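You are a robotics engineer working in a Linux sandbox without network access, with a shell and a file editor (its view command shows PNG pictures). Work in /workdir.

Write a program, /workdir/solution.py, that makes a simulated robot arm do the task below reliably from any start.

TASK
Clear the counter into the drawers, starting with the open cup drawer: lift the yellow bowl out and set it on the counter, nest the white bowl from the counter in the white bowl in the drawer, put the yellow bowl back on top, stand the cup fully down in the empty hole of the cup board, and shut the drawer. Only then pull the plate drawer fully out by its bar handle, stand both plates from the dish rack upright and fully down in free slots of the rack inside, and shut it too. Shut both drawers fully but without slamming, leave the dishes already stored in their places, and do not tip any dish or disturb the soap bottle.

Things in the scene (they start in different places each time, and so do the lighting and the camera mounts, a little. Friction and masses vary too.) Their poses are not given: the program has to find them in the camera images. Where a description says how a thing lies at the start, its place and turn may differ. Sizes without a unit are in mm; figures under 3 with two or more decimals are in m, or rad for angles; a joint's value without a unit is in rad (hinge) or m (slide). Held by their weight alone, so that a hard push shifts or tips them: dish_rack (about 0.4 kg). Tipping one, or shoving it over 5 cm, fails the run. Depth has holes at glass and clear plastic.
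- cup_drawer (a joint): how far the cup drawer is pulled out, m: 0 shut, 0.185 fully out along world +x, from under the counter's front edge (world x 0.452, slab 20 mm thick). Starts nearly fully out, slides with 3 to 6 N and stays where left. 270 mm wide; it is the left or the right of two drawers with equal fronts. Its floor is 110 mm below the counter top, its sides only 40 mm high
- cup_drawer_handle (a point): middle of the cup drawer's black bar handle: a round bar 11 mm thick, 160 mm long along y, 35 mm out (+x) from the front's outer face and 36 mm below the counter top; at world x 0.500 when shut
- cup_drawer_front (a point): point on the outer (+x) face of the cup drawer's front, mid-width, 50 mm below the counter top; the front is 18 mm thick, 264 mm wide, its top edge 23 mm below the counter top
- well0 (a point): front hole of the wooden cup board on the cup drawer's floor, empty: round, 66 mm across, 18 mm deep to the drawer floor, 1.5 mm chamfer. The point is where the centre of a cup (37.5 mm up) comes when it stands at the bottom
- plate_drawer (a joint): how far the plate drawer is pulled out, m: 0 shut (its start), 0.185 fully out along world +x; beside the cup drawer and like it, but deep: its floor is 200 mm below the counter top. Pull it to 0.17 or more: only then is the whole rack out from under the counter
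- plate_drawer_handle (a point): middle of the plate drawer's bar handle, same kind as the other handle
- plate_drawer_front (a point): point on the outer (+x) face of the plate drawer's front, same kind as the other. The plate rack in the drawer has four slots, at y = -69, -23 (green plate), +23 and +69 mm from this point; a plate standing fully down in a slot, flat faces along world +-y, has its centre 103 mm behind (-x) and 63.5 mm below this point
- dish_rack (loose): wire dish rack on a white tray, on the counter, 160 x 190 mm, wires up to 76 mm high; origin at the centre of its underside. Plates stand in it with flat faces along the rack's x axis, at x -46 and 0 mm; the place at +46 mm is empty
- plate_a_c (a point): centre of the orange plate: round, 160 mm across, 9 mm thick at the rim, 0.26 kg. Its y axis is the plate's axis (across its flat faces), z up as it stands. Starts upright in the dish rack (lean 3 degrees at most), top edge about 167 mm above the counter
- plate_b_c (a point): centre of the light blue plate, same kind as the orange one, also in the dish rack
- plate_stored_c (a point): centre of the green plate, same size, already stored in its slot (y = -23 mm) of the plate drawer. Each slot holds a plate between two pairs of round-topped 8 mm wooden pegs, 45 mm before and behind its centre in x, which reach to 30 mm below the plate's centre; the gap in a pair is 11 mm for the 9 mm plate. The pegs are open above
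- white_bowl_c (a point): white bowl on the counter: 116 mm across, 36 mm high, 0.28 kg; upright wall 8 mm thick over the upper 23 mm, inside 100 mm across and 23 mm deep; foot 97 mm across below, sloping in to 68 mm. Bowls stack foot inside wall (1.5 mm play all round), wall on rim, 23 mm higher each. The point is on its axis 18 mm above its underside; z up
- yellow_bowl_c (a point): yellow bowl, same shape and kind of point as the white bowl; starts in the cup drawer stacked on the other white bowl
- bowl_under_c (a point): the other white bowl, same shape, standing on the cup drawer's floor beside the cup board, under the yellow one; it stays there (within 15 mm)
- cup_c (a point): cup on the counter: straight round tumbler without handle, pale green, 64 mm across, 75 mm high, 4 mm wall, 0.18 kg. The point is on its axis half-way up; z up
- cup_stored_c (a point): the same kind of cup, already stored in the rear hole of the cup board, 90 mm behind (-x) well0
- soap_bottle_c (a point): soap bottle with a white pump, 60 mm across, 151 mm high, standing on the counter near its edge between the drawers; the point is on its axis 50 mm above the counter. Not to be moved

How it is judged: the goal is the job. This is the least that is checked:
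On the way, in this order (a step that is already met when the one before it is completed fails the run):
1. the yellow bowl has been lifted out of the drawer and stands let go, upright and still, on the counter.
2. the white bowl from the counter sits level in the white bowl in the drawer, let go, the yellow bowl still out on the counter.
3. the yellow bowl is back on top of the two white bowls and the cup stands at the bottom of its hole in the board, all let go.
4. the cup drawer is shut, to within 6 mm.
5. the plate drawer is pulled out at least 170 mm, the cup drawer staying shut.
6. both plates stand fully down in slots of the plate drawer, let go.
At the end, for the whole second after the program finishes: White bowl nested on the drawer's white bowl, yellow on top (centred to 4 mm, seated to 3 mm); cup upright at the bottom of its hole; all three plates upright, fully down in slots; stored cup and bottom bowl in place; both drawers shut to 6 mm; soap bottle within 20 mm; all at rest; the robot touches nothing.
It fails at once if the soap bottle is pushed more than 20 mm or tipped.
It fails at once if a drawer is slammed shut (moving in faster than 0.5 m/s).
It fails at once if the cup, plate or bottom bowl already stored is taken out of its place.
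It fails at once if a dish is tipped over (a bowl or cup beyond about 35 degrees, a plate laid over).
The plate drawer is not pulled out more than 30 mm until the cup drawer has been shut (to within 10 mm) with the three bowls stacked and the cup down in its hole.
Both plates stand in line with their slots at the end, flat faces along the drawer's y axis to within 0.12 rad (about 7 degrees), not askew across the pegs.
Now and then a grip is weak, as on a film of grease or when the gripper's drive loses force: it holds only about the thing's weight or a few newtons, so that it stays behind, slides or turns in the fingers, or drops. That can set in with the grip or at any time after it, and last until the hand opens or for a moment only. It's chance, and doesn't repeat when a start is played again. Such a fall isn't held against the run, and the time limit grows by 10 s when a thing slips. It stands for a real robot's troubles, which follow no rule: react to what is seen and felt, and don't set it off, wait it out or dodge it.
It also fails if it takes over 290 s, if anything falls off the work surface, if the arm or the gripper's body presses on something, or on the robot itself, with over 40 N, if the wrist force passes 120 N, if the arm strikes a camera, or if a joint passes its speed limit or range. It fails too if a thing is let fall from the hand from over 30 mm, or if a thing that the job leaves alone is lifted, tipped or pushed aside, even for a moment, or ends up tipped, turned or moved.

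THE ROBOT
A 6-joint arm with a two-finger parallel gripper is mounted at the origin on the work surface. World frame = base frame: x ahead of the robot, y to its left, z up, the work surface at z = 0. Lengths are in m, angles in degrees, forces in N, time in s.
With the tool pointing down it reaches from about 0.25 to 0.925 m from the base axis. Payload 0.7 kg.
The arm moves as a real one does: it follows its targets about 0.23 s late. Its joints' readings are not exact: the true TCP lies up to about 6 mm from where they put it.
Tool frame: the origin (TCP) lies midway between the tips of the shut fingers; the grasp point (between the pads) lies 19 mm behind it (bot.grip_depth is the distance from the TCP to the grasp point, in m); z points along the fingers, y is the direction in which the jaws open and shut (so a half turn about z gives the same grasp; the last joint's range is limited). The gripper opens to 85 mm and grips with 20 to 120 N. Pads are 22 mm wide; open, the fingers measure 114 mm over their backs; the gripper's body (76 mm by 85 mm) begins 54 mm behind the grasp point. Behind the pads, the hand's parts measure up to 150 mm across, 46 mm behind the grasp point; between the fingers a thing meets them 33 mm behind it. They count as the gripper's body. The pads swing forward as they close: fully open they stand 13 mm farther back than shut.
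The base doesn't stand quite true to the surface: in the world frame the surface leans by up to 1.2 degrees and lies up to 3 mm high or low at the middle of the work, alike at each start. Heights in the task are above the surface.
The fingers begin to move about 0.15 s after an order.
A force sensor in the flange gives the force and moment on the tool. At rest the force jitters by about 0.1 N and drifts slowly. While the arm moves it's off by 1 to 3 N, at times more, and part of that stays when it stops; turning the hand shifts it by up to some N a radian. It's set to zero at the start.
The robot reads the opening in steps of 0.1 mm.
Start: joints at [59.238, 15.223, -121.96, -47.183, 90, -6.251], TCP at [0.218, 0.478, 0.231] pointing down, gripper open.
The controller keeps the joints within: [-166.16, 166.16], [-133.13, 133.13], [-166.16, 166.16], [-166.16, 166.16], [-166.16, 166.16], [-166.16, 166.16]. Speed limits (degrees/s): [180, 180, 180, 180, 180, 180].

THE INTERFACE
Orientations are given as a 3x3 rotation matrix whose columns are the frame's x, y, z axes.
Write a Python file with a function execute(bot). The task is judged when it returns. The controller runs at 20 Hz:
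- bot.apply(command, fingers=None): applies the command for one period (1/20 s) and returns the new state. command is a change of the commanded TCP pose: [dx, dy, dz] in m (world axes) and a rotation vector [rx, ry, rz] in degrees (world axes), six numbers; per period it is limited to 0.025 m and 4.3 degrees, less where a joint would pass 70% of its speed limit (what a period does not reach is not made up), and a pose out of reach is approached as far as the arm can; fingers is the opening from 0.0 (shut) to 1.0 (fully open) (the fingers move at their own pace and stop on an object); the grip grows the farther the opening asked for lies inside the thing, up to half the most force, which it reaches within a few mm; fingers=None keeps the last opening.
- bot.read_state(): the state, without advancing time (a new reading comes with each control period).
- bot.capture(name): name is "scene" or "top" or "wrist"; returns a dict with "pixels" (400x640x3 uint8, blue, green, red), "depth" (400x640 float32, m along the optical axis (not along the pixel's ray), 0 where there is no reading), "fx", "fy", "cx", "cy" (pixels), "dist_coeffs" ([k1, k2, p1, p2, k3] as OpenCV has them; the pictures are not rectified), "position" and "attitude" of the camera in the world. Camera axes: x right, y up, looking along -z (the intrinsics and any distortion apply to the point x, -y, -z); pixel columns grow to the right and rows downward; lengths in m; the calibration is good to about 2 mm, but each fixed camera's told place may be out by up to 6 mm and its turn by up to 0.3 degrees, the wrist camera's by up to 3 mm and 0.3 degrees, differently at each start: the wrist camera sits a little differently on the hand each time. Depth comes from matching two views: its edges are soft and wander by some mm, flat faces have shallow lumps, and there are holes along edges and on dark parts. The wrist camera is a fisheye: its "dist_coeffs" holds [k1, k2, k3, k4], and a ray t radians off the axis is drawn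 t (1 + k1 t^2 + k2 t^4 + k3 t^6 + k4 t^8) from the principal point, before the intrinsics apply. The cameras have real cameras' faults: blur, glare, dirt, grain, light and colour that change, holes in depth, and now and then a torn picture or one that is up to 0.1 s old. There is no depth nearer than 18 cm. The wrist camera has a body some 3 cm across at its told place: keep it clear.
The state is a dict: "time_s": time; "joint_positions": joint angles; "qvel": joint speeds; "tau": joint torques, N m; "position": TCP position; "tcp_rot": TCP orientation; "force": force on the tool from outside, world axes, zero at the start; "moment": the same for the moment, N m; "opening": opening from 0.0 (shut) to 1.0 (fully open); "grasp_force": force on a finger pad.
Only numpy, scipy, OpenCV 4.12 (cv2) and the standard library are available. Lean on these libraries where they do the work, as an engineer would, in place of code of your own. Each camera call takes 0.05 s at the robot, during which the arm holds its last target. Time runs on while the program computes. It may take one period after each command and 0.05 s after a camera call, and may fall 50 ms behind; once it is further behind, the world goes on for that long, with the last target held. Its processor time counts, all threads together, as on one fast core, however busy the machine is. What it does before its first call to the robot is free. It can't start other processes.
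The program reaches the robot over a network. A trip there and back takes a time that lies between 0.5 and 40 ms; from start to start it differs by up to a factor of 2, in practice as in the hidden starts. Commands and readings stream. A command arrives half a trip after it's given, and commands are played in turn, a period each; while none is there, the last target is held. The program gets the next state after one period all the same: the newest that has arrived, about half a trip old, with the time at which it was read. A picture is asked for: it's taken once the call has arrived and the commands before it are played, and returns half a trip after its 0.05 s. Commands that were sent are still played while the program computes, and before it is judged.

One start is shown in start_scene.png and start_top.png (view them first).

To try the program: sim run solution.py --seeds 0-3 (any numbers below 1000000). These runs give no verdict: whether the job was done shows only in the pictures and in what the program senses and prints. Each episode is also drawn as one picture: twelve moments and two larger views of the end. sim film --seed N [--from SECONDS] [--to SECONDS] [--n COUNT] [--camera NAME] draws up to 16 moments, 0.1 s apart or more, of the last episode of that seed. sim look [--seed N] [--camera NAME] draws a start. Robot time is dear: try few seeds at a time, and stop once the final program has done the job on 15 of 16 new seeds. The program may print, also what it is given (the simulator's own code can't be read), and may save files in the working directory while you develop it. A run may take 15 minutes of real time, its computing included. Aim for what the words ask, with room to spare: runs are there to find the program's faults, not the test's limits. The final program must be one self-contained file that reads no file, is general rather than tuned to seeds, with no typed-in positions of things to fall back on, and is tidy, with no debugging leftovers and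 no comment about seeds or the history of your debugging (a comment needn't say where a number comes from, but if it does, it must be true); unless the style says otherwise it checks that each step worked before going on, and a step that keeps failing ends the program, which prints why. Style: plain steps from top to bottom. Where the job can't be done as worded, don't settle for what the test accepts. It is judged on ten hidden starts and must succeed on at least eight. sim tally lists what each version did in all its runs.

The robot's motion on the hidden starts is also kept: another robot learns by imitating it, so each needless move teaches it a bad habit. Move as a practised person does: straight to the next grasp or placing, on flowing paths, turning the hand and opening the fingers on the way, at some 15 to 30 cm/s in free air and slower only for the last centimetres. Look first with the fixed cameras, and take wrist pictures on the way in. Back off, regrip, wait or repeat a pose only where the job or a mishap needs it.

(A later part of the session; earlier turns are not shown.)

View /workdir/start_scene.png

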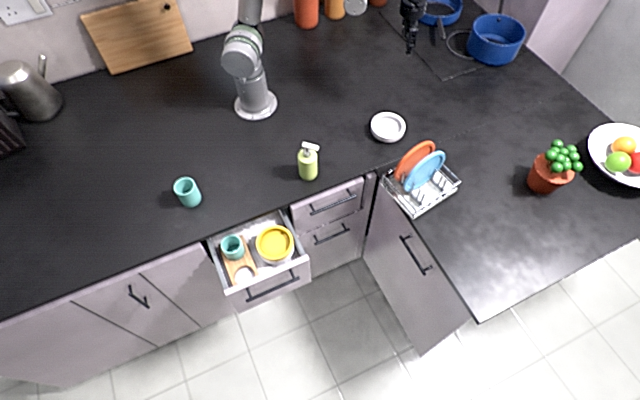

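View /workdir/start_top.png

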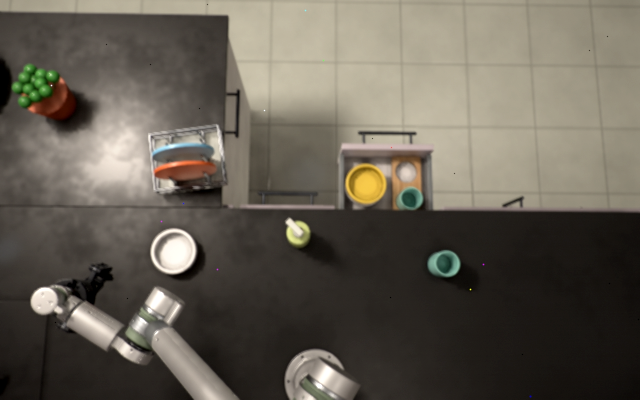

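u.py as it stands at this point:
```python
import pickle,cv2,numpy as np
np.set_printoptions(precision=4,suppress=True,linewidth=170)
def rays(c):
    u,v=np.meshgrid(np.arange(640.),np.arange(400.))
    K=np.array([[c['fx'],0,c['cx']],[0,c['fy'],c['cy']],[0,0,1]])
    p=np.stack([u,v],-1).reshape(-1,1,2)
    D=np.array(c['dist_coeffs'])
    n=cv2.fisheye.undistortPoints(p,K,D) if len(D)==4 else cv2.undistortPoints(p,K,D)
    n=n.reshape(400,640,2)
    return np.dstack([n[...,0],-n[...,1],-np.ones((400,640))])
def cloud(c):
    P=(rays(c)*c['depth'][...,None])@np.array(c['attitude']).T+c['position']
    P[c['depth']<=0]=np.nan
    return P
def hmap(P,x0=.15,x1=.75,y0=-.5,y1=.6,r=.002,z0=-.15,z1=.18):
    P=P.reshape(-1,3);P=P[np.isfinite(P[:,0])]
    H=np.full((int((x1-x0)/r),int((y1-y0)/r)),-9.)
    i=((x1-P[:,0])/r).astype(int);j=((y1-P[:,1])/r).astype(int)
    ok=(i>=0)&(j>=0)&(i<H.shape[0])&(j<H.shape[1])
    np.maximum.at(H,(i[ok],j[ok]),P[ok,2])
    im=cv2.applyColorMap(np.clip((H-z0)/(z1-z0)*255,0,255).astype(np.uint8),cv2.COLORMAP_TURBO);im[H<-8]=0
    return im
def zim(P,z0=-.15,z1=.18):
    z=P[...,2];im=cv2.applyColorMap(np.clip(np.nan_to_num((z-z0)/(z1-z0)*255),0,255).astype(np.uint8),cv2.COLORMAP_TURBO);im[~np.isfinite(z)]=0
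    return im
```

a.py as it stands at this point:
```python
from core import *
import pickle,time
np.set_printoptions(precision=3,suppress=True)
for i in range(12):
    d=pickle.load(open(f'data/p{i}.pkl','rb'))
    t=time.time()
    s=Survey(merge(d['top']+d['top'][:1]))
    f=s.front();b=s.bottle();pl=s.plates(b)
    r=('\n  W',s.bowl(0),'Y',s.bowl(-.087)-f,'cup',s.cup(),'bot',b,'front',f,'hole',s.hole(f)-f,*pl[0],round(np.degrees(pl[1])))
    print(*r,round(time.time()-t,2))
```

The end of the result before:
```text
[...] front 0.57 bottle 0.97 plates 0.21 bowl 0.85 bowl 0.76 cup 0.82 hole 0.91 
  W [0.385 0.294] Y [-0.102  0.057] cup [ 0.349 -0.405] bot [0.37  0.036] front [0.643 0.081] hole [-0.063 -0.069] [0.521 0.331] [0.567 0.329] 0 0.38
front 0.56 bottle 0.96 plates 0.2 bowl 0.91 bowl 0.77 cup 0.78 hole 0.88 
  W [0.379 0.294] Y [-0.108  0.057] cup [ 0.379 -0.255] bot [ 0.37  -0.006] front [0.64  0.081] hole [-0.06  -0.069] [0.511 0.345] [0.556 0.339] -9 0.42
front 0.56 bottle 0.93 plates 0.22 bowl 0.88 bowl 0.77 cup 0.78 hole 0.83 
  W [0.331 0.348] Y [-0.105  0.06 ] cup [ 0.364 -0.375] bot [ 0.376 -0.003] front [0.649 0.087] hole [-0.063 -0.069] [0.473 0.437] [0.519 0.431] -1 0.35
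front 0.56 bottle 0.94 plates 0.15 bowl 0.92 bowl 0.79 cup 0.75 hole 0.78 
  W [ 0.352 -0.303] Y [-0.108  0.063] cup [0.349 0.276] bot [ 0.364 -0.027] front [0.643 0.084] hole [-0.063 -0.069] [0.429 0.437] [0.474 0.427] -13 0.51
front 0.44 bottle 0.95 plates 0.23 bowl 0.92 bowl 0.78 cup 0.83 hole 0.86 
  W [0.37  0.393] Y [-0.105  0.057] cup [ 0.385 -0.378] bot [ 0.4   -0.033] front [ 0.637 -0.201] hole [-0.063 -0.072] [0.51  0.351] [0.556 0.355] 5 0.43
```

```bash
cd /workdir; cat > rec.py <<'E'

import pickle as _pk, os as _os, time as _tm
class Rec:
    def __init__(s,bot): s.b=bot;s.grip_depth=bot.grip_depth;s.log=[];s.shots=[]
    def apply(s,c,fingers=None):
        st=s.b.apply(c,fingers);s.log.append((np.array(c),fingers,st));return st
    def read_state(s): return s.b.read_state()
    def capture(s,n):
        c=s.b.capture(n);s.shots.append((n,len(s.log),s.b.read_state(),c));return c
    def save(s):
        c=s.shots[0][3]['position'];k='%05d'%(int(abs(c[0]*1e6+c[1]*1e7))%100000)
        _pk.dump((s.log,s.shots),open(f'/workdir/data/r{k}.pkl','wb'));print('log',k)
E
cat > t1.py <<'E'

def execute(bot):
    bot=Rec(bot)
    try: run(bot)
    finally: bot.save()
def run(bot):
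    s=Survey(merge([bot.capture('top') for _ in range(3)]))
    f=s.front();b=s.bottle();pl,yaw=s.plates(b);Y=s.bowl(-.087);W=s.bowl(0);C=s.cup();Hh=s.hole(f)
    a=Arm(bot)
    def look(allc=False):
        a.wait(.6);bot.capture('wrist')
        if allc: bot.capture('scene');bot.capture('top')
    def go(xy,z,yaw=0,**k): a.line(np.r_[xy,z],down(yaw),**k)
    go(W+[0,-.054],.24);go(W+[0,-.054],.08,fingers=.35);look()
    go(W+[0,-.054],.24)
    go(pl[0]+[-.09,0],.24,yaw);look()
    go(pl[0],.22,yaw-np.pi/4);look()
    go(pl[0],.21,yaw-np.pi/2);look()
    go(Y+[0,-.054],.2);go(Y+[0,-.054],.04);look(True)
    go(Hh+[-.05,0],.08,fingers=1);look(True)
    go(Hh,.2)
    go([.5,f[1]-np.sign(f[1]-b[1])*.285],.2,-np.pi/2)
    go([.5,f[1]-np.sign(f[1]-b[1])*.285],.06,-np.pi/2,fingers=.3);look(True)
    go(a.pos[:2],.15,-np.pi/4)
    go(C,.13,fingers=1);look(True)
    for i in range(12):
        a.step(a.pos+[-.008,0,0])
        if i%3==2: bot.capture('wrist')
    a.wait(.5,0);go(a.pos[:2]+[0.02,0.0],.03);look(True)
    f0=a.state['force'][2]
    for i in range(120):
        a.step(a.pos+[0,0,-.0005])
        if a.state['force'][2]-f0>8:break
    a.wait(.6);go(a.pos[:2],.05);a.wait(.5)
E
cat core.py rec.py t1.py > dev.py; sim run dev.py --seeds 7
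```

```text
seed 7: ran (31.45 s, 0.24 s of it while the program computed)
  peaks (forces smoothed over 0.04 s; joint_speed as a share of its limit): {'wrist_N': 53.26, 'joint_speed': 0.39}
  printed:
    front 0.6 bottle 0.94 plates 0.22 bowl 0.78 bowl 0.9 cup 0.8 hole 0.97 log 43018
seed 7 drawn, picture: /workdir/pics/film_13_7.png
1 run
```

View /workdir/pics/film_13_7.png

```bash
cd /workdir; cat > a.py <<'E'
from u import *
log,shots=pickle.load(open('data/r43018.pkl','rb'))
W=[s for s in shots if s[0]=='wrist']
cv2.imwrite('a.png',np.vstack([np.hstack([w[3]['pixels'] for w in W[i*3:i*3+3]]) for i in range(3)]+[np.hstack([zim(cloud(W[i][3])) for i in (0,3,4)])]))
for n,k,s,c in W:
    print(k,round(s['time_s'],3),s['position'],s['tcp_rot'].T@(c['position']-s['position']),np.abs(s['qvel']).max().round(1))
p=shots[0][2]['position'].copy()
for i,(c,f,s) in enumerate(log):
    p=p+c[:3]
    if i>len(log)-100 and i<len(log)-15 or i%25==0: print(i,round(s['time_s'],2),p,(s['position']-p)*1e3,s['force'].round(1),round(s['opening'],3))
E
python3 a.py
```

View /workdir/a.png

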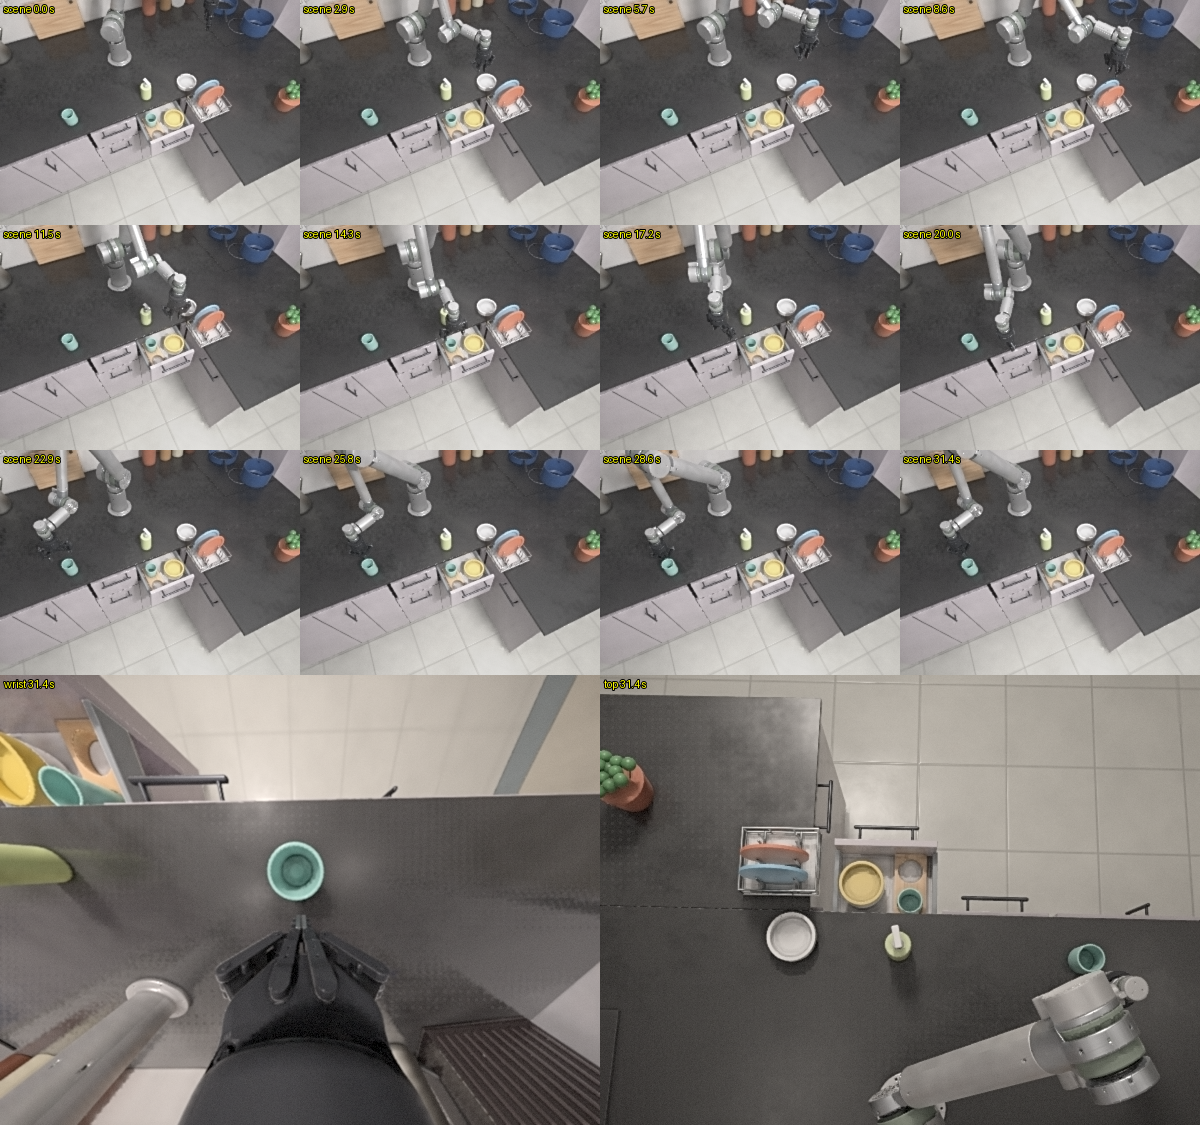

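```text
65 3.7 [0.3853 0.2404 0.0811] [ 0.0817 -0.0024 -0.1424] 0.5
108 5.9 [0.4306 0.3307 0.2407] [ 0.0817 -0.0022 -0.1423] 0.3
143 7.708 [0.5205 0.3312 0.2206] [ 0.0815 -0.0025 -0.1423] 0.2
178 9.508 [0.5208 0.3312 0.2107] [ 0.0817 -0.0025 -0.1423] 0.2
256 13.458 [0.5414 0.0843 0.0411] [ 0.0817 -0.0024 -0.1424] 0.3
277 14.667 [0.5301 0.0127 0.0802] [ 0.0817 -0.0025 -0.1422] 0.2
367 19.325 [ 0.5004 -0.2068  0.0611] [ 0.0817 -0.0025 -0.1425] 0.4
431 22.675 [ 0.3491 -0.4043  0.1304] [ 0.0817 -0.0025 -0.1422] 0.2
434 22.983 [ 0.346  -0.407   0.1306] [ 0.0843 -0.0034 -0.1424] 7.5
437 23.192 [ 0.3233 -0.4056  0.1289] [ 0.0886 -0.0022 -0.1418] 13.3
440 23.392 [ 0.3003 -0.4054  0.1302] [ 0.0875 -0.0023 -0.142 ] 12.2
443 23.592 [ 0.2766 -0.4052  0.1305] [ 0.0877 -0.0024 -0.1422] 13.2
477 25.342 [ 0.2729 -0.4047  0.0311] [ 0.0815 -0.0024 -0.1424] 0.5
0 0.45 [0.2181 0.4768 0.2308] [-0.4308  0.61   -0.0138] [ 0.1  0.1 -0.1] 1.0
25 1.7 [0.3616 0.2732 0.2387] [-26.616   40.725   -0.2012] [ 0.7 -2.3  0. ] 1.0
50 2.95 [0.385  0.24   0.0849] [ 1.6095  1.3473 42.1289] [-0.1 -3.3  0.4] 0.35
75 4.25 [0.385  0.24   0.1788] [ -3.1505  -1.2967 -56.5642] [-0.1 -3.1 -1.2] 0.35
100 5.5 [0.4305 0.3308 0.24  ] [-1.1133 -5.5403  0.8013] [-0.6 -2.7 -0.1] 0.35
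125 6.8 [0.5096 0.3308 0.2224] [-24.7952   4.0146   5.6461] [-1.8 -4.3  0.4] 0.35
150 8.11 [0.5205 0.3308 0.2172] [0.1036 0.211  2.496 ] [-2.6 -3.6 -0.2] 0.35
175 9.36 [0.5205 0.3308 0.21  ] [0.5418 0.4347 0.9419] [-4.1 -3.5 -0. ] 0.35
200 10.66 [0.5304 0.2113 0.2052] [-2.6916 34.1382 -2.1822] [-2.9 -2.9  0.8] 0.35
225 11.91 [0.541  0.084  0.1987] [-0.6182  5.0385 -1.7555] [-0.6 -2.5  0.2] 0.35
250 13.16 [0.541 0.084 0.04 ] [0.5775 0.3133 2.7819] [-0.2 -2.9  0.4] 0.35
275 14.57 [0.53  0.012 0.08 ] [ 0.0999  0.8542 -0.0453] [-0.2 -2.9 -0.4] 1.0
300 15.97 [ 0.5723 -0.009   0.2   ] [ 4.6751 15.9262 -0.6135] [-0.6 -2.9 -0.3] 1.0
325 17.22 [ 0.515 -0.166  0.2  ] [12.4281 29.0912  1.5928] [-1.9 -4.2  0.7] 1.0
350 18.47 [ 0.5    -0.207   0.0819] [ 2.3584 -0.2874 56.5909] [-4.4 -2.7  0.7] 0.3
375 19.88 [ 0.5    -0.207   0.0906] [ -1.6339   1.2004 -23.1621] [-3.4 -3.  -0.5] 0.3
400 21.12 [ 0.4513 -0.2709  0.1435] [27.8089 36.0114  1.9354] [-0.9 -2.9  0.3] 0.956
425 22.38 [ 0.349 -0.405  0.13 ] [-0.1257  2.0039  0.536 ] [-0.2 -2.9  0.4] 1.0
450 23.99 [ 0.253 -0.405  0.13 ] [0.9051 0.1666 0.5322] [-0.2 -2.8 -0.5] 0.605
472 25.09 [ 0.273 -0.405  0.03 ] [-1.8597  0.5156  2.3471] [-0.7 -3.2  0.3] 0.0
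473 25.14 [ 0.273 -0.405  0.03 ] [-1.2573  0.3741  2.0019] [-0.7 -3.   0.6] 0.0
474 25.19 [ 0.273 -0.405  0.03 ] [-0.8147  0.3134  1.7107] [-0.6 -2.8  0.1] 0.0
475 25.24 [ 0.273 -0.405  0.03 ] [-0.5023  0.3064  1.4658] [-0.4 -2.8  0.6] 0.0
476 25.29 [ 0.273 -0.405  0.03 ] [-0.2783  0.3021  1.2661] [-0.5 -2.6  0.6] 0.0
477 25.5 [ 0.273  -0.405   0.0295] [0.1077 0.3457 1.2303] [-0.4 -2.8  0.8] 0.0
478 25.55 [ 0.273 -0.405  0.029] [0.1395 0.3235 1.6719] [-0.6 -2.9  0.9] 0.0
479 25.6 [ 0.273  -0.405   0.0285] [0.178  0.3121 2.064 ] [-0.5 -2.9  0.9] 0.0
480 25.65 [ 0.273 -0.405  0.028] [0.1973 0.2776 2.3513] [-0.5 -3.1  0.7] 0.0
481 25.7 [ 0.273  -0.405   0.0275] [0.2013 0.2751 2.5166] [-0.3 -2.9  1. ] 0.0
482 25.75 [ 0.273 -0.405  0.027] [0.1954 0.2854 2.5971] [-0.4 -2.9  0.6] 0.0
483 25.8 [ 0.273  -0.405   0.0265] [0.1964 0.2939 2.6368] [-0.5 -2.6  0.8] 0.0
484 25.85 [ 0.273 -0.405  0.026] [0.1863 0.2962 2.652 ] [-0.2 -2.8  0.5] 0.0
485 25.9 [ 0.273  -0.405   0.0255] [0.1894 0.3068 2.6557] [-0.4 -2.7  0.2] 0.0
486 25.95 [ 0.273 -0.405  0.025] [0.1869 0.3136 2.6647] [-0.8 -2.7  0.2] 0.0
487 26.0 [ 0.273  -0.405   0.0245] [0.1844 0.3095 2.668 ] [-0.4 -2.9  0.2] 0.0
488 26.05 [ 0.273 -0.405  0.024] [0.1844 0.3123 2.669 ] [-0.4 -2.8  0.5] 0.0
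489 26.1 [ 0.273  -0.405   0.0235] [0.1835 0.3077 2.6771] [-0.3 -3.1  0.4] 0.0
490 26.15 [ 0.273 -0.405  0.023] [0.1858 0.2969 2.6866] [-0.7 -2.8  0.3] 0.0
491 26.2 [ 0.273  -0.405   0.0225] [0.1942 0.2997 2.6937] [-0.6 -2.7  0.2] 0.0
492 26.25 [ 0.273 -0.405  0.022] [0.1869 0.3065 2.686 ] [-0.7 -2.8  0.1] 0.0
493 26.3 [ 0.273  -0.405   0.0215] [0.1917 0.2881 2.7018] [-0.8 -2.8 -0. ] 0.0
494 26.35 [ 0.273 -0.405  0.021] [0.1982 0.2908 2.7067] [-0.5 -2.7  0.3] 0.0
495 26.4 [ 0.273  -0.405   0.0205] [0.1951 0.2895 2.7086] [-0.4 -2.7  0.4] 0.0
496 26.45 [ 0.273 -0.405  0.02 ] [0.1908 0.2936 2.7086] [-0.5 -2.6  0.2] 0.0
497 26.5 [ 0.273  -0.405   0.0195] [0.1933 0.2919 2.7039] [-0.1 -3.   0.4] 0.0
498 26.55 [ 0.273 -0.405  0.019] [0.1961 0.283  2.7072] [-0.2 -2.8  0.3] 0.0
499 26.6 [ 0.273  -0.405   0.0185] [0.197  0.2937 2.7069] [-0.1 -2.8  0.5] 0.0
500 26.65 [ 0.273 -0.405  0.018] [0.1953 0.2872 2.7112] [ 0.  -3.1  0.4] 0.0
501 26.7 [ 0.273  -0.405   0.0175] [0.1961 0.2861 2.7102] [ 0.  -3.1  0.3] 0.0
502 26.75 [ 0.273 -0.405  0.017] [0.1949 0.28   2.7153] [-0.1 -2.7  0.3] 0.0
503 26.8 [ 0.273  -0.405   0.0165] [0.1936 0.2945 2.7078] [ 0.  -2.8 -0. ] 0.0
504 26.85 [ 0.273 -0.405  0.016] [0.1986 0.2896 2.7101] [-0.1 -2.4  0.2] 0.0
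505 26.9 [ 0.273  -0.405   0.0155] [0.1915 0.2927 2.7097] [ 0.2 -3.2  0.5] 0.0
506 26.95 [ 0.273 -0.405  0.015] [0.2011 0.2879 2.7139] [-0.1 -3.1  0.1] 0.0
507 27.0 [ 0.273  -0.405   0.0145] [0.1958 0.2896 2.7067] [-0.2 -3.   0.2] 0.0
508 27.05 [ 0.273 -0.405  0.014] [0.192  0.2887 2.7066] [ 0.1 -3.   0.2] 0.0
509 27.1 [ 0.273  -0.405   0.0135] [0.1868 0.2855 2.7126] [-0.4 -3.2  0.3] 0.0
510 27.15 [ 0.273 -0.405  0.013] [0.1934 0.2899 2.7091] [-0.  -3.1  0.5] 0.0
511 27.2 [ 0.273  -0.405   0.0125] [0.1905 0.2843 2.7069] [-0.2 -3.1  0.5] 0.0
512 27.25 [ 0.273 -0.405  0.012] [0.1895 0.2893 2.7101] [-0.  -2.9  0.3] 0.0
513 27.3 [ 0.273  -0.405   0.0115] [0.2015 0.2906 2.7098] [ 0.1 -3.3  0.2] 0.0
514 27.35 [ 0.273 -0.405  0.011] [0.1948 0.2818 2.7125] [-0.  -2.8  0.3] 0.0
515 27.4 [ 0.273  -0.405   0.0105] [0.1948 0.2865 2.7076] [-0.1 -3.   0.3] 0.0
516 27.45 [ 0.273 -0.405  0.01 ] [0.1955 0.2941 2.7055] [-0.3 -2.9  0.1] 0.0
517 27.5 [ 0.273  -0.405   0.0095] [0.1969 0.2888 2.7147] [-0.4 -2.6  0.1] 0.0
518 27.55 [ 0.273 -0.405  0.009] [0.1961 0.2872 2.7082] [-0.2 -3.   0.1] 0.0
519 27.6 [ 0.273  -0.405   0.0085] [0.1987 0.2904 2.7125] [-0.4 -2.9  0.3] 0.0
520 27.65 [ 0.273 -0.405  0.008] [0.1922 0.2911 2.7084] [-0.5 -3.1  0.2] 0.0
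521 27.7 [ 0.273  -0.405   0.0075] [0.1984 0.2883 2.713 ] [-0.3 -3.1  0.4] 0.0
522 27.75 [ 0.273 -0.405  0.007] [0.1952 0.2891 2.7136] [-0.4 -3.2  0.2] 0.0
523 27.8 [ 0.273  -0.405   0.0065] [0.1955 0.2898 2.7154] [-0.1 -3.2  0.5] 0.0
524 27.85 [ 0.273 -0.405  0.006] [0.2007 0.2784 2.7179] [-0.1 -3.2  0.7] 0.0
525 27.9 [ 0.273  -0.405   0.0055] [0.1982 0.2848 2.7173] [-0.3 -3.2  0.7] 0.0
526 27.95 [ 0.273 -0.405  0.005] [0.1922 0.2888 2.7103] [-0.1 -3.4  0.3] 0.0
527 28.0 [ 0.273  -0.405   0.0045] [0.1979 0.2824 2.7157] [-0.2 -3.   0.4] 0.0
528 28.05 [ 0.273 -0.405  0.004] [0.2004 0.2813 2.7173] [-0.4 -2.8  0.6] 0.0
529 28.1 [ 0.273  -0.405   0.0035] [0.1959 0.291  2.7122] [-0.4 -3.2  0.7] 0.0
530 28.15 [ 0.273 -0.405  0.003] [0.1908 0.2874 2.7085] [-0.5 -3.1  0.4] 0.0
531 28.2 [ 0.273  -0.405   0.0025] [0.2009 0.2881 2.7119] [-0.6 -3.1  0.3] 0.0
532 28.25 [ 0.273 -0.405  0.002] [0.1943 0.2951 2.7109] [-0.3 -2.6  0.5] 0.0
533 28.3 [ 0.273  -0.405   0.0015] [0.1977 0.2837 2.7199] [ 0.1 -2.4  0.7] 0.0
534 28.35 [ 0.273 -0.405  0.001] [0.1971 0.2886 2.7168] [-0.  -2.7  0.5] 0.0
535 28.4 [ 0.273  -0.405   0.0005] [0.1982 0.2873 2.7127] [-0.5 -2.8  0.3] 0.0
536 28.45 [ 0.273 -0.405 -0.   ] [0.1503 0.2641 2.7103] [-0.6 -3.   0.4] 0.0
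537 28.5 [ 0.273  -0.405  -0.0005] [0.1479 0.2614 2.7121] [-0.1 -2.9  0.7] 0.0
538 28.55 [ 0.273 -0.405 -0.001] [0.1487 0.2615 2.7118] [-0.6 -2.6  0.4] 0.0
539 28.6 [ 0.273  -0.405  -0.0015] [0.1485 0.2627 2.7152] [-0.3 -2.6  0.2] 0.0
540 28.65 [ 0.273 -0.405 -0.002] [0.1536 0.2575 2.7158] [-0.4 -2.4  0.5] 0.0
541 28.7 [ 0.273  -0.405  -0.0025] [0.1575 0.2162 2.7958] [-2.4  0.5  8.4] -0.0
542 28.75 [ 0.273 -0.405 -0.003] [0.1919 0.1118 3.2488] [-7.7 10.4 21.6] -0.0
543 28.8 [ 0.273 -0.405 -0.003] [0.2062 0.0543 3.2146] [-10.4  16.1  28.7] -0.0
544 28.85 [ 0.273 -0.405 -0.003] [ 0.2165 -0.0004  3.1837] [-13.8  22.2  36.8] 0.0
545 28.9 [ 0.273 -0.405 -0.003] [ 0.2158 -0.0066  3.184 ] [-13.7  22.1  38.4] 0.0
546 28.95 [ 0.273 -0.405 -0.003] [ 0.2174 -0.0089  3.1698] [-14.3  23.2  40.7] 0.0
547 29.0 [ 0.273 -0.405 -0.003] [ 0.2276 -0.0198  3.1695] [-14.8  23.7  41.8] 0.0
548 29.05 [ 0.273 -0.405 -0.003] [ 0.2237 -0.024   3.1662] [-15.1  24.1  42.7] 0.0
549 29.1 [ 0.273 -0.405 -0.003] [ 0.2228 -0.0227  3.1595] [-15.   24.4  42.9] 0.0
550 29.15 [ 0.273 -0.405 -0.003] [ 0.2286 -0.0235  3.163 ] [-15.   24.4  43. ] 0.0
551 29.2 [ 0.273 -0.405 -0.003] [ 0.2266 -0.0245  3.1607] [-14.9  24.7  43.3] 0.0
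552 29.25 [ 0.273 -0.405 -0.003] [ 0.2284 -0.0266  3.1627] [-14.9  24.4  43.4] 0.0
553 29.3 [ 0.273 -0.405 -0.003] [ 0.2286 -0.0206  3.1616] [-15.2  24.8  43.4] 0.0
554 29.35 [ 0.273 -0.405 -0.003] [ 0.2258 -0.026   3.1545] [-15.1  24.8  43.5] 0.0
555 29.4 [ 0.273  -0.405   0.0009] [ 0.2287 -0.0177 -0.768 ] [-15.2  24.7  43.5] 0.0
```

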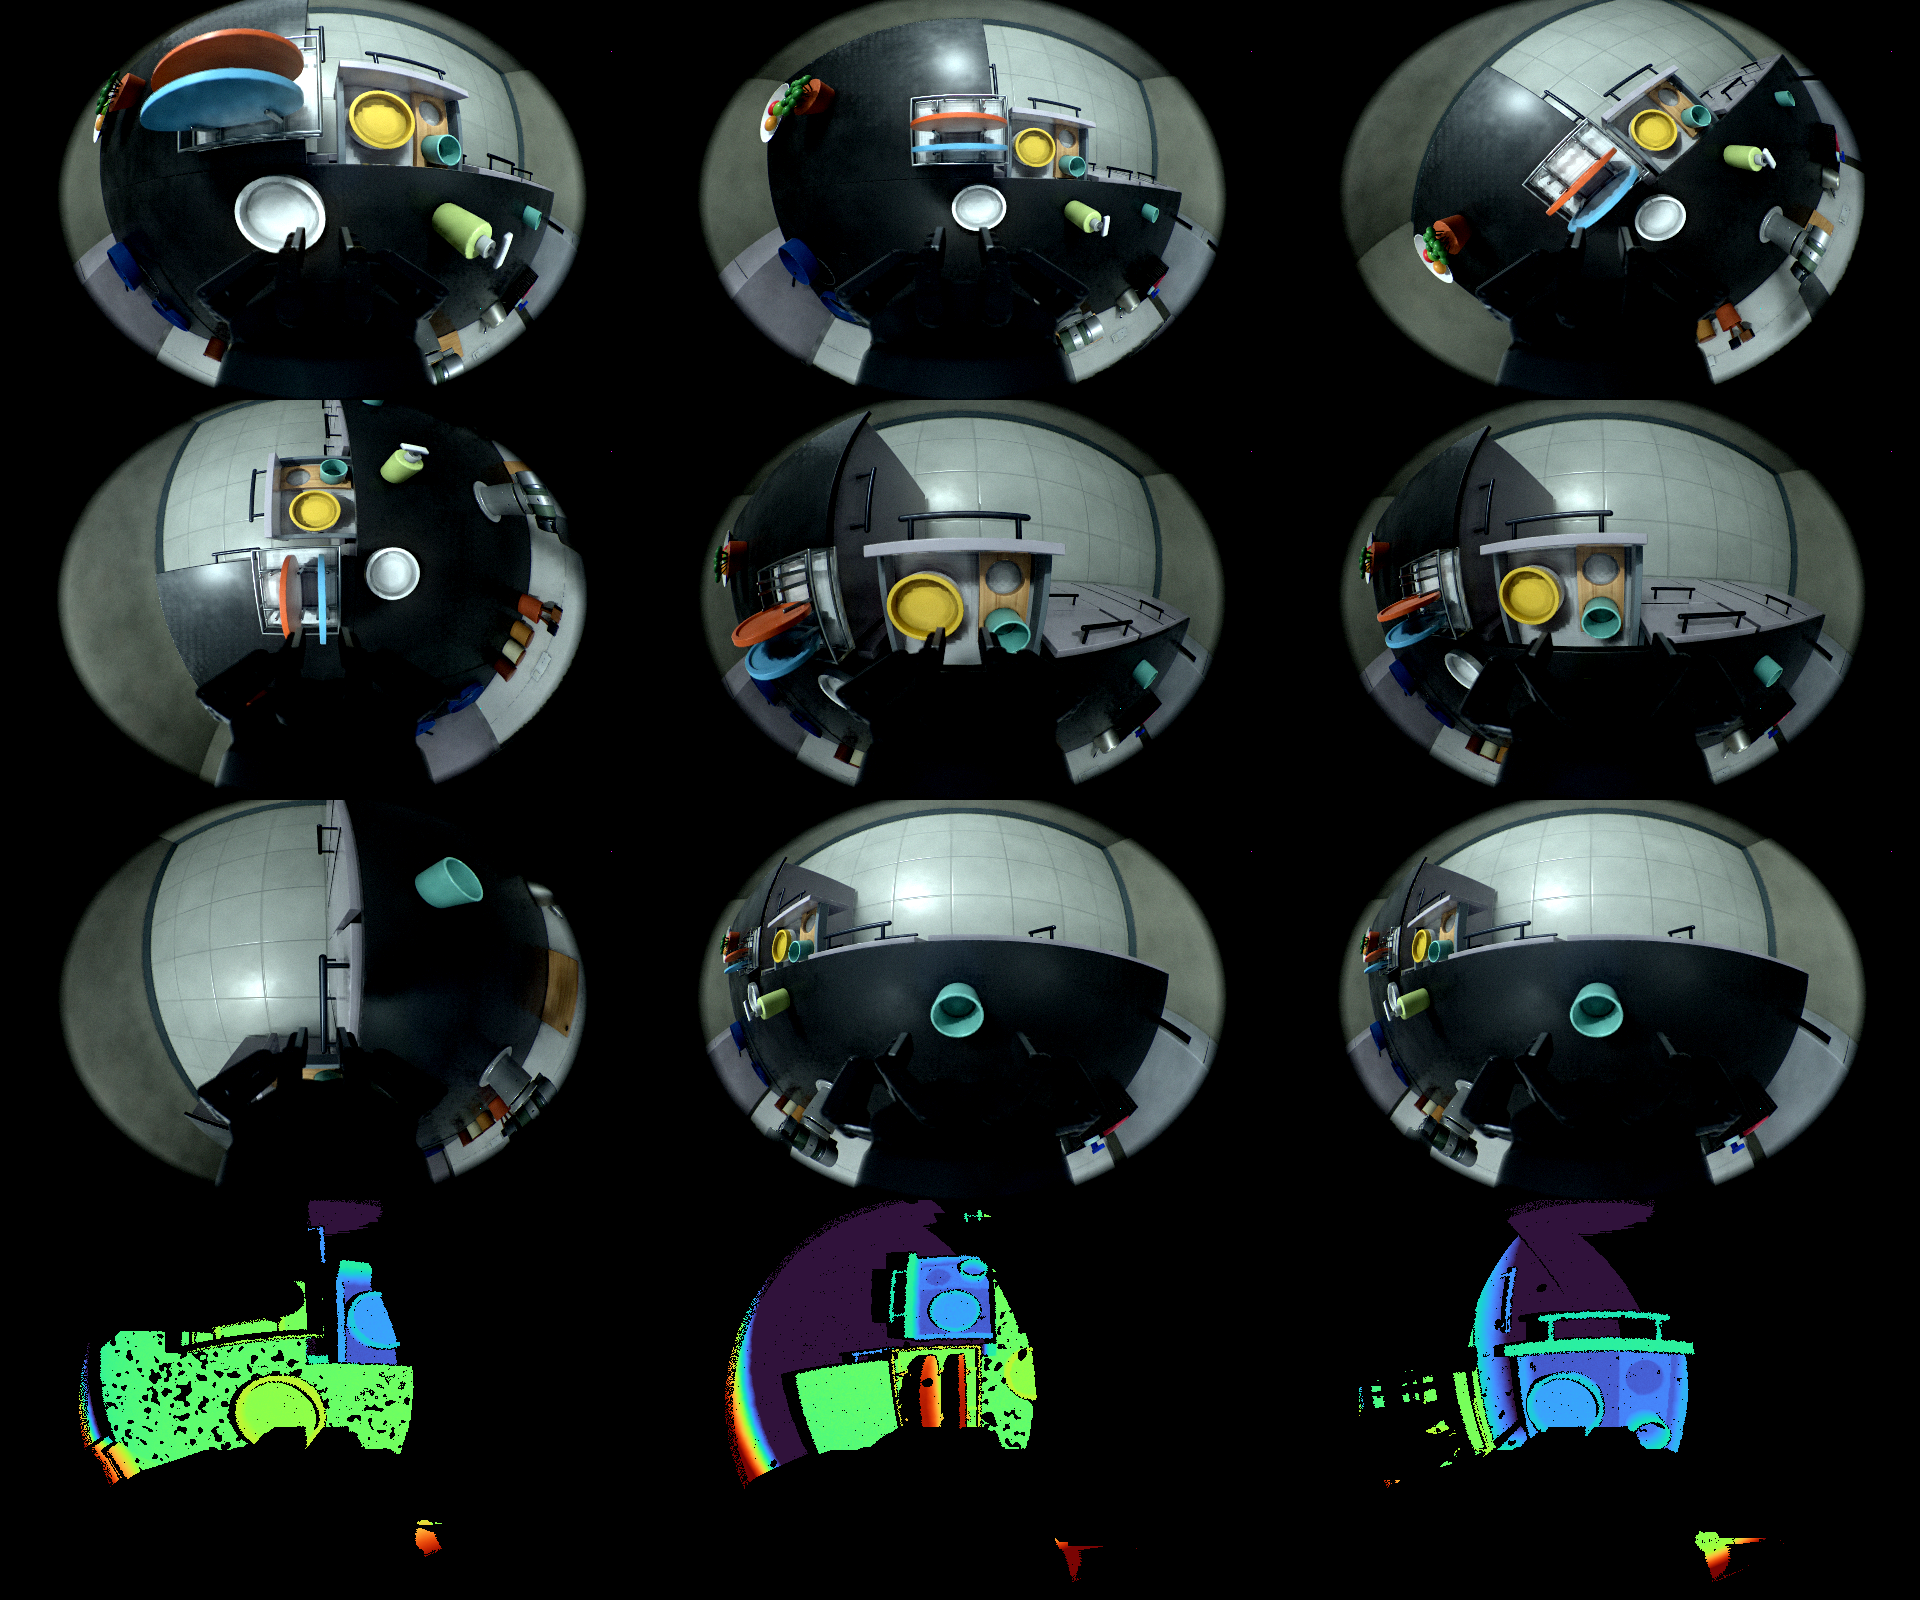

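```bash
cd /workdir; cat > a.py <<'E'
from u import *
log,shots=pickle.load(open('data/r43018.pkl','rb'))
ims=[]
S=[s for s in shots[3:] if s[0]!='wrist']
for k in range(0,10,2):
    s=S[k][2];p=s['position'];print(p,s['joint_positions'])
    az=np.radians(s['joint_positions'][0]);er=np.array([np.cos(az),np.sin(az),0]);et=np.array([-er[1],er[0],0])
    a=np.zeros((450,600,3),np.uint8);b=a.copy();g=a.copy()
    for im in (a,b,g):
        for q in range(0,600,50): im[:,q]=50
        for q in range(0,450,50): im[q]=50
    for kk,col in ((k,(0,255,255)),(k+1,(255,128,0))):
        P=cloud(S[kk][3]).reshape(-1,3);P=P[np.isfinite(P[:,0])]-p
        P=P[(P[:,2]>0.01)&(P[:,2]<.39)&(P@er>-.39)&(P@er<.19)&(abs(P@et)<.2)]
        for im,u,v in ((a,400+P@er*1e3,400-P[:,2]*1e3),(b,300-P@et*1e3,400-P[:,2]*1e3)):
            for uu,vv in zip(u.astype(int),v.astype(int)): im[vv:vv+2,uu:uu+2]=col
        P=P[(P[:,2]>.14)&(P[:,2]<.3)]
        for uu,vv in zip((400+P@er*1e3).astype(int),(200-P@et*1e3).astype(int)): g[vv:vv+2,uu:uu+2]=col
    ims.append(np.hstack([a,b,g]))
cv2.imwrite('a.png',np.vstack([ims[0],ims[2],ims[3]]))
cv2.imwrite('b.png',cv2.resize(np.hstack([S[k][3]['pixels'][:300,100:450] for k in (0,4,6)]),None,fx=1.8,fy=1.8))
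for c,f,s in log[::60]:
    az=np.radians(s['joint_positions'][0]);p=s['position'];print(-p[0]*np.sin(az)+p[1]*np.cos(az),s['joint_positions'])
E
python3 a.py
```

View /workdir/a.png

View /workdir/b.png

```text
[0.5413 0.0843 0.0409] [   2.8656   42.5959 -126.4415  -79.1533   89.9872    2.8657]
[0.5301 0.0126 0.0802] [  -4.8259   35.9232 -128.9984  -74.9794   89.9961   -4.8562]
[ 0.5003 -0.2068  0.061 ] [ -28.4902   39.3207 -127.4033  -76.7983   89.9335   61.5149]
[ 0.3491 -0.4044  0.1304] [ -55.3578   28.6827 -126.7806  -65.4884   90.0463  -55.3669]
[ 0.273  -0.4047  0.0309] [ -62.7523   43.2475 -136.4781  -89.7853   90.0735  -62.7492]
0.0571611197383578 [  59.238    15.2517 -121.9864  -47.1628   90.0003   -6.2511]
0.057034336417084414 [  24.7578   33.2252 -141.6932  -85.0917   89.9666   24.7515]
0.056965601673894195 [  30.431    19.0471 -115.2931  -44.4089   89.9484   44.6262]
0.05686363890928833 [  27.1629   26.1428 -108.5604  -44.6655   89.9213  117.1537]
0.05701542787558679 [   2.8764   34.2267 -125.5686  -70.1508   89.9616    2.8764]
0.05715119038244734 [  -4.998    23.5667 -116.0518  -49.631    89.9977   -2.2271]
0.05698540232894664 [ -28.4701   38.8647 -127.3368  -76.3447   89.9536   61.5149]
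0.056897739873339376 [ -54.4851   28.3121 -127.2907  -65.4009   89.9304  -52.6737]
0.05744005380439979 [ -62.7349   43.3503 -136.4471  -89.8563   90.0744  -62.7402]
0.057386582515044915 [ -62.7342   48.6701 -136.0719  -94.7846   90.0602  -62.7356]
```

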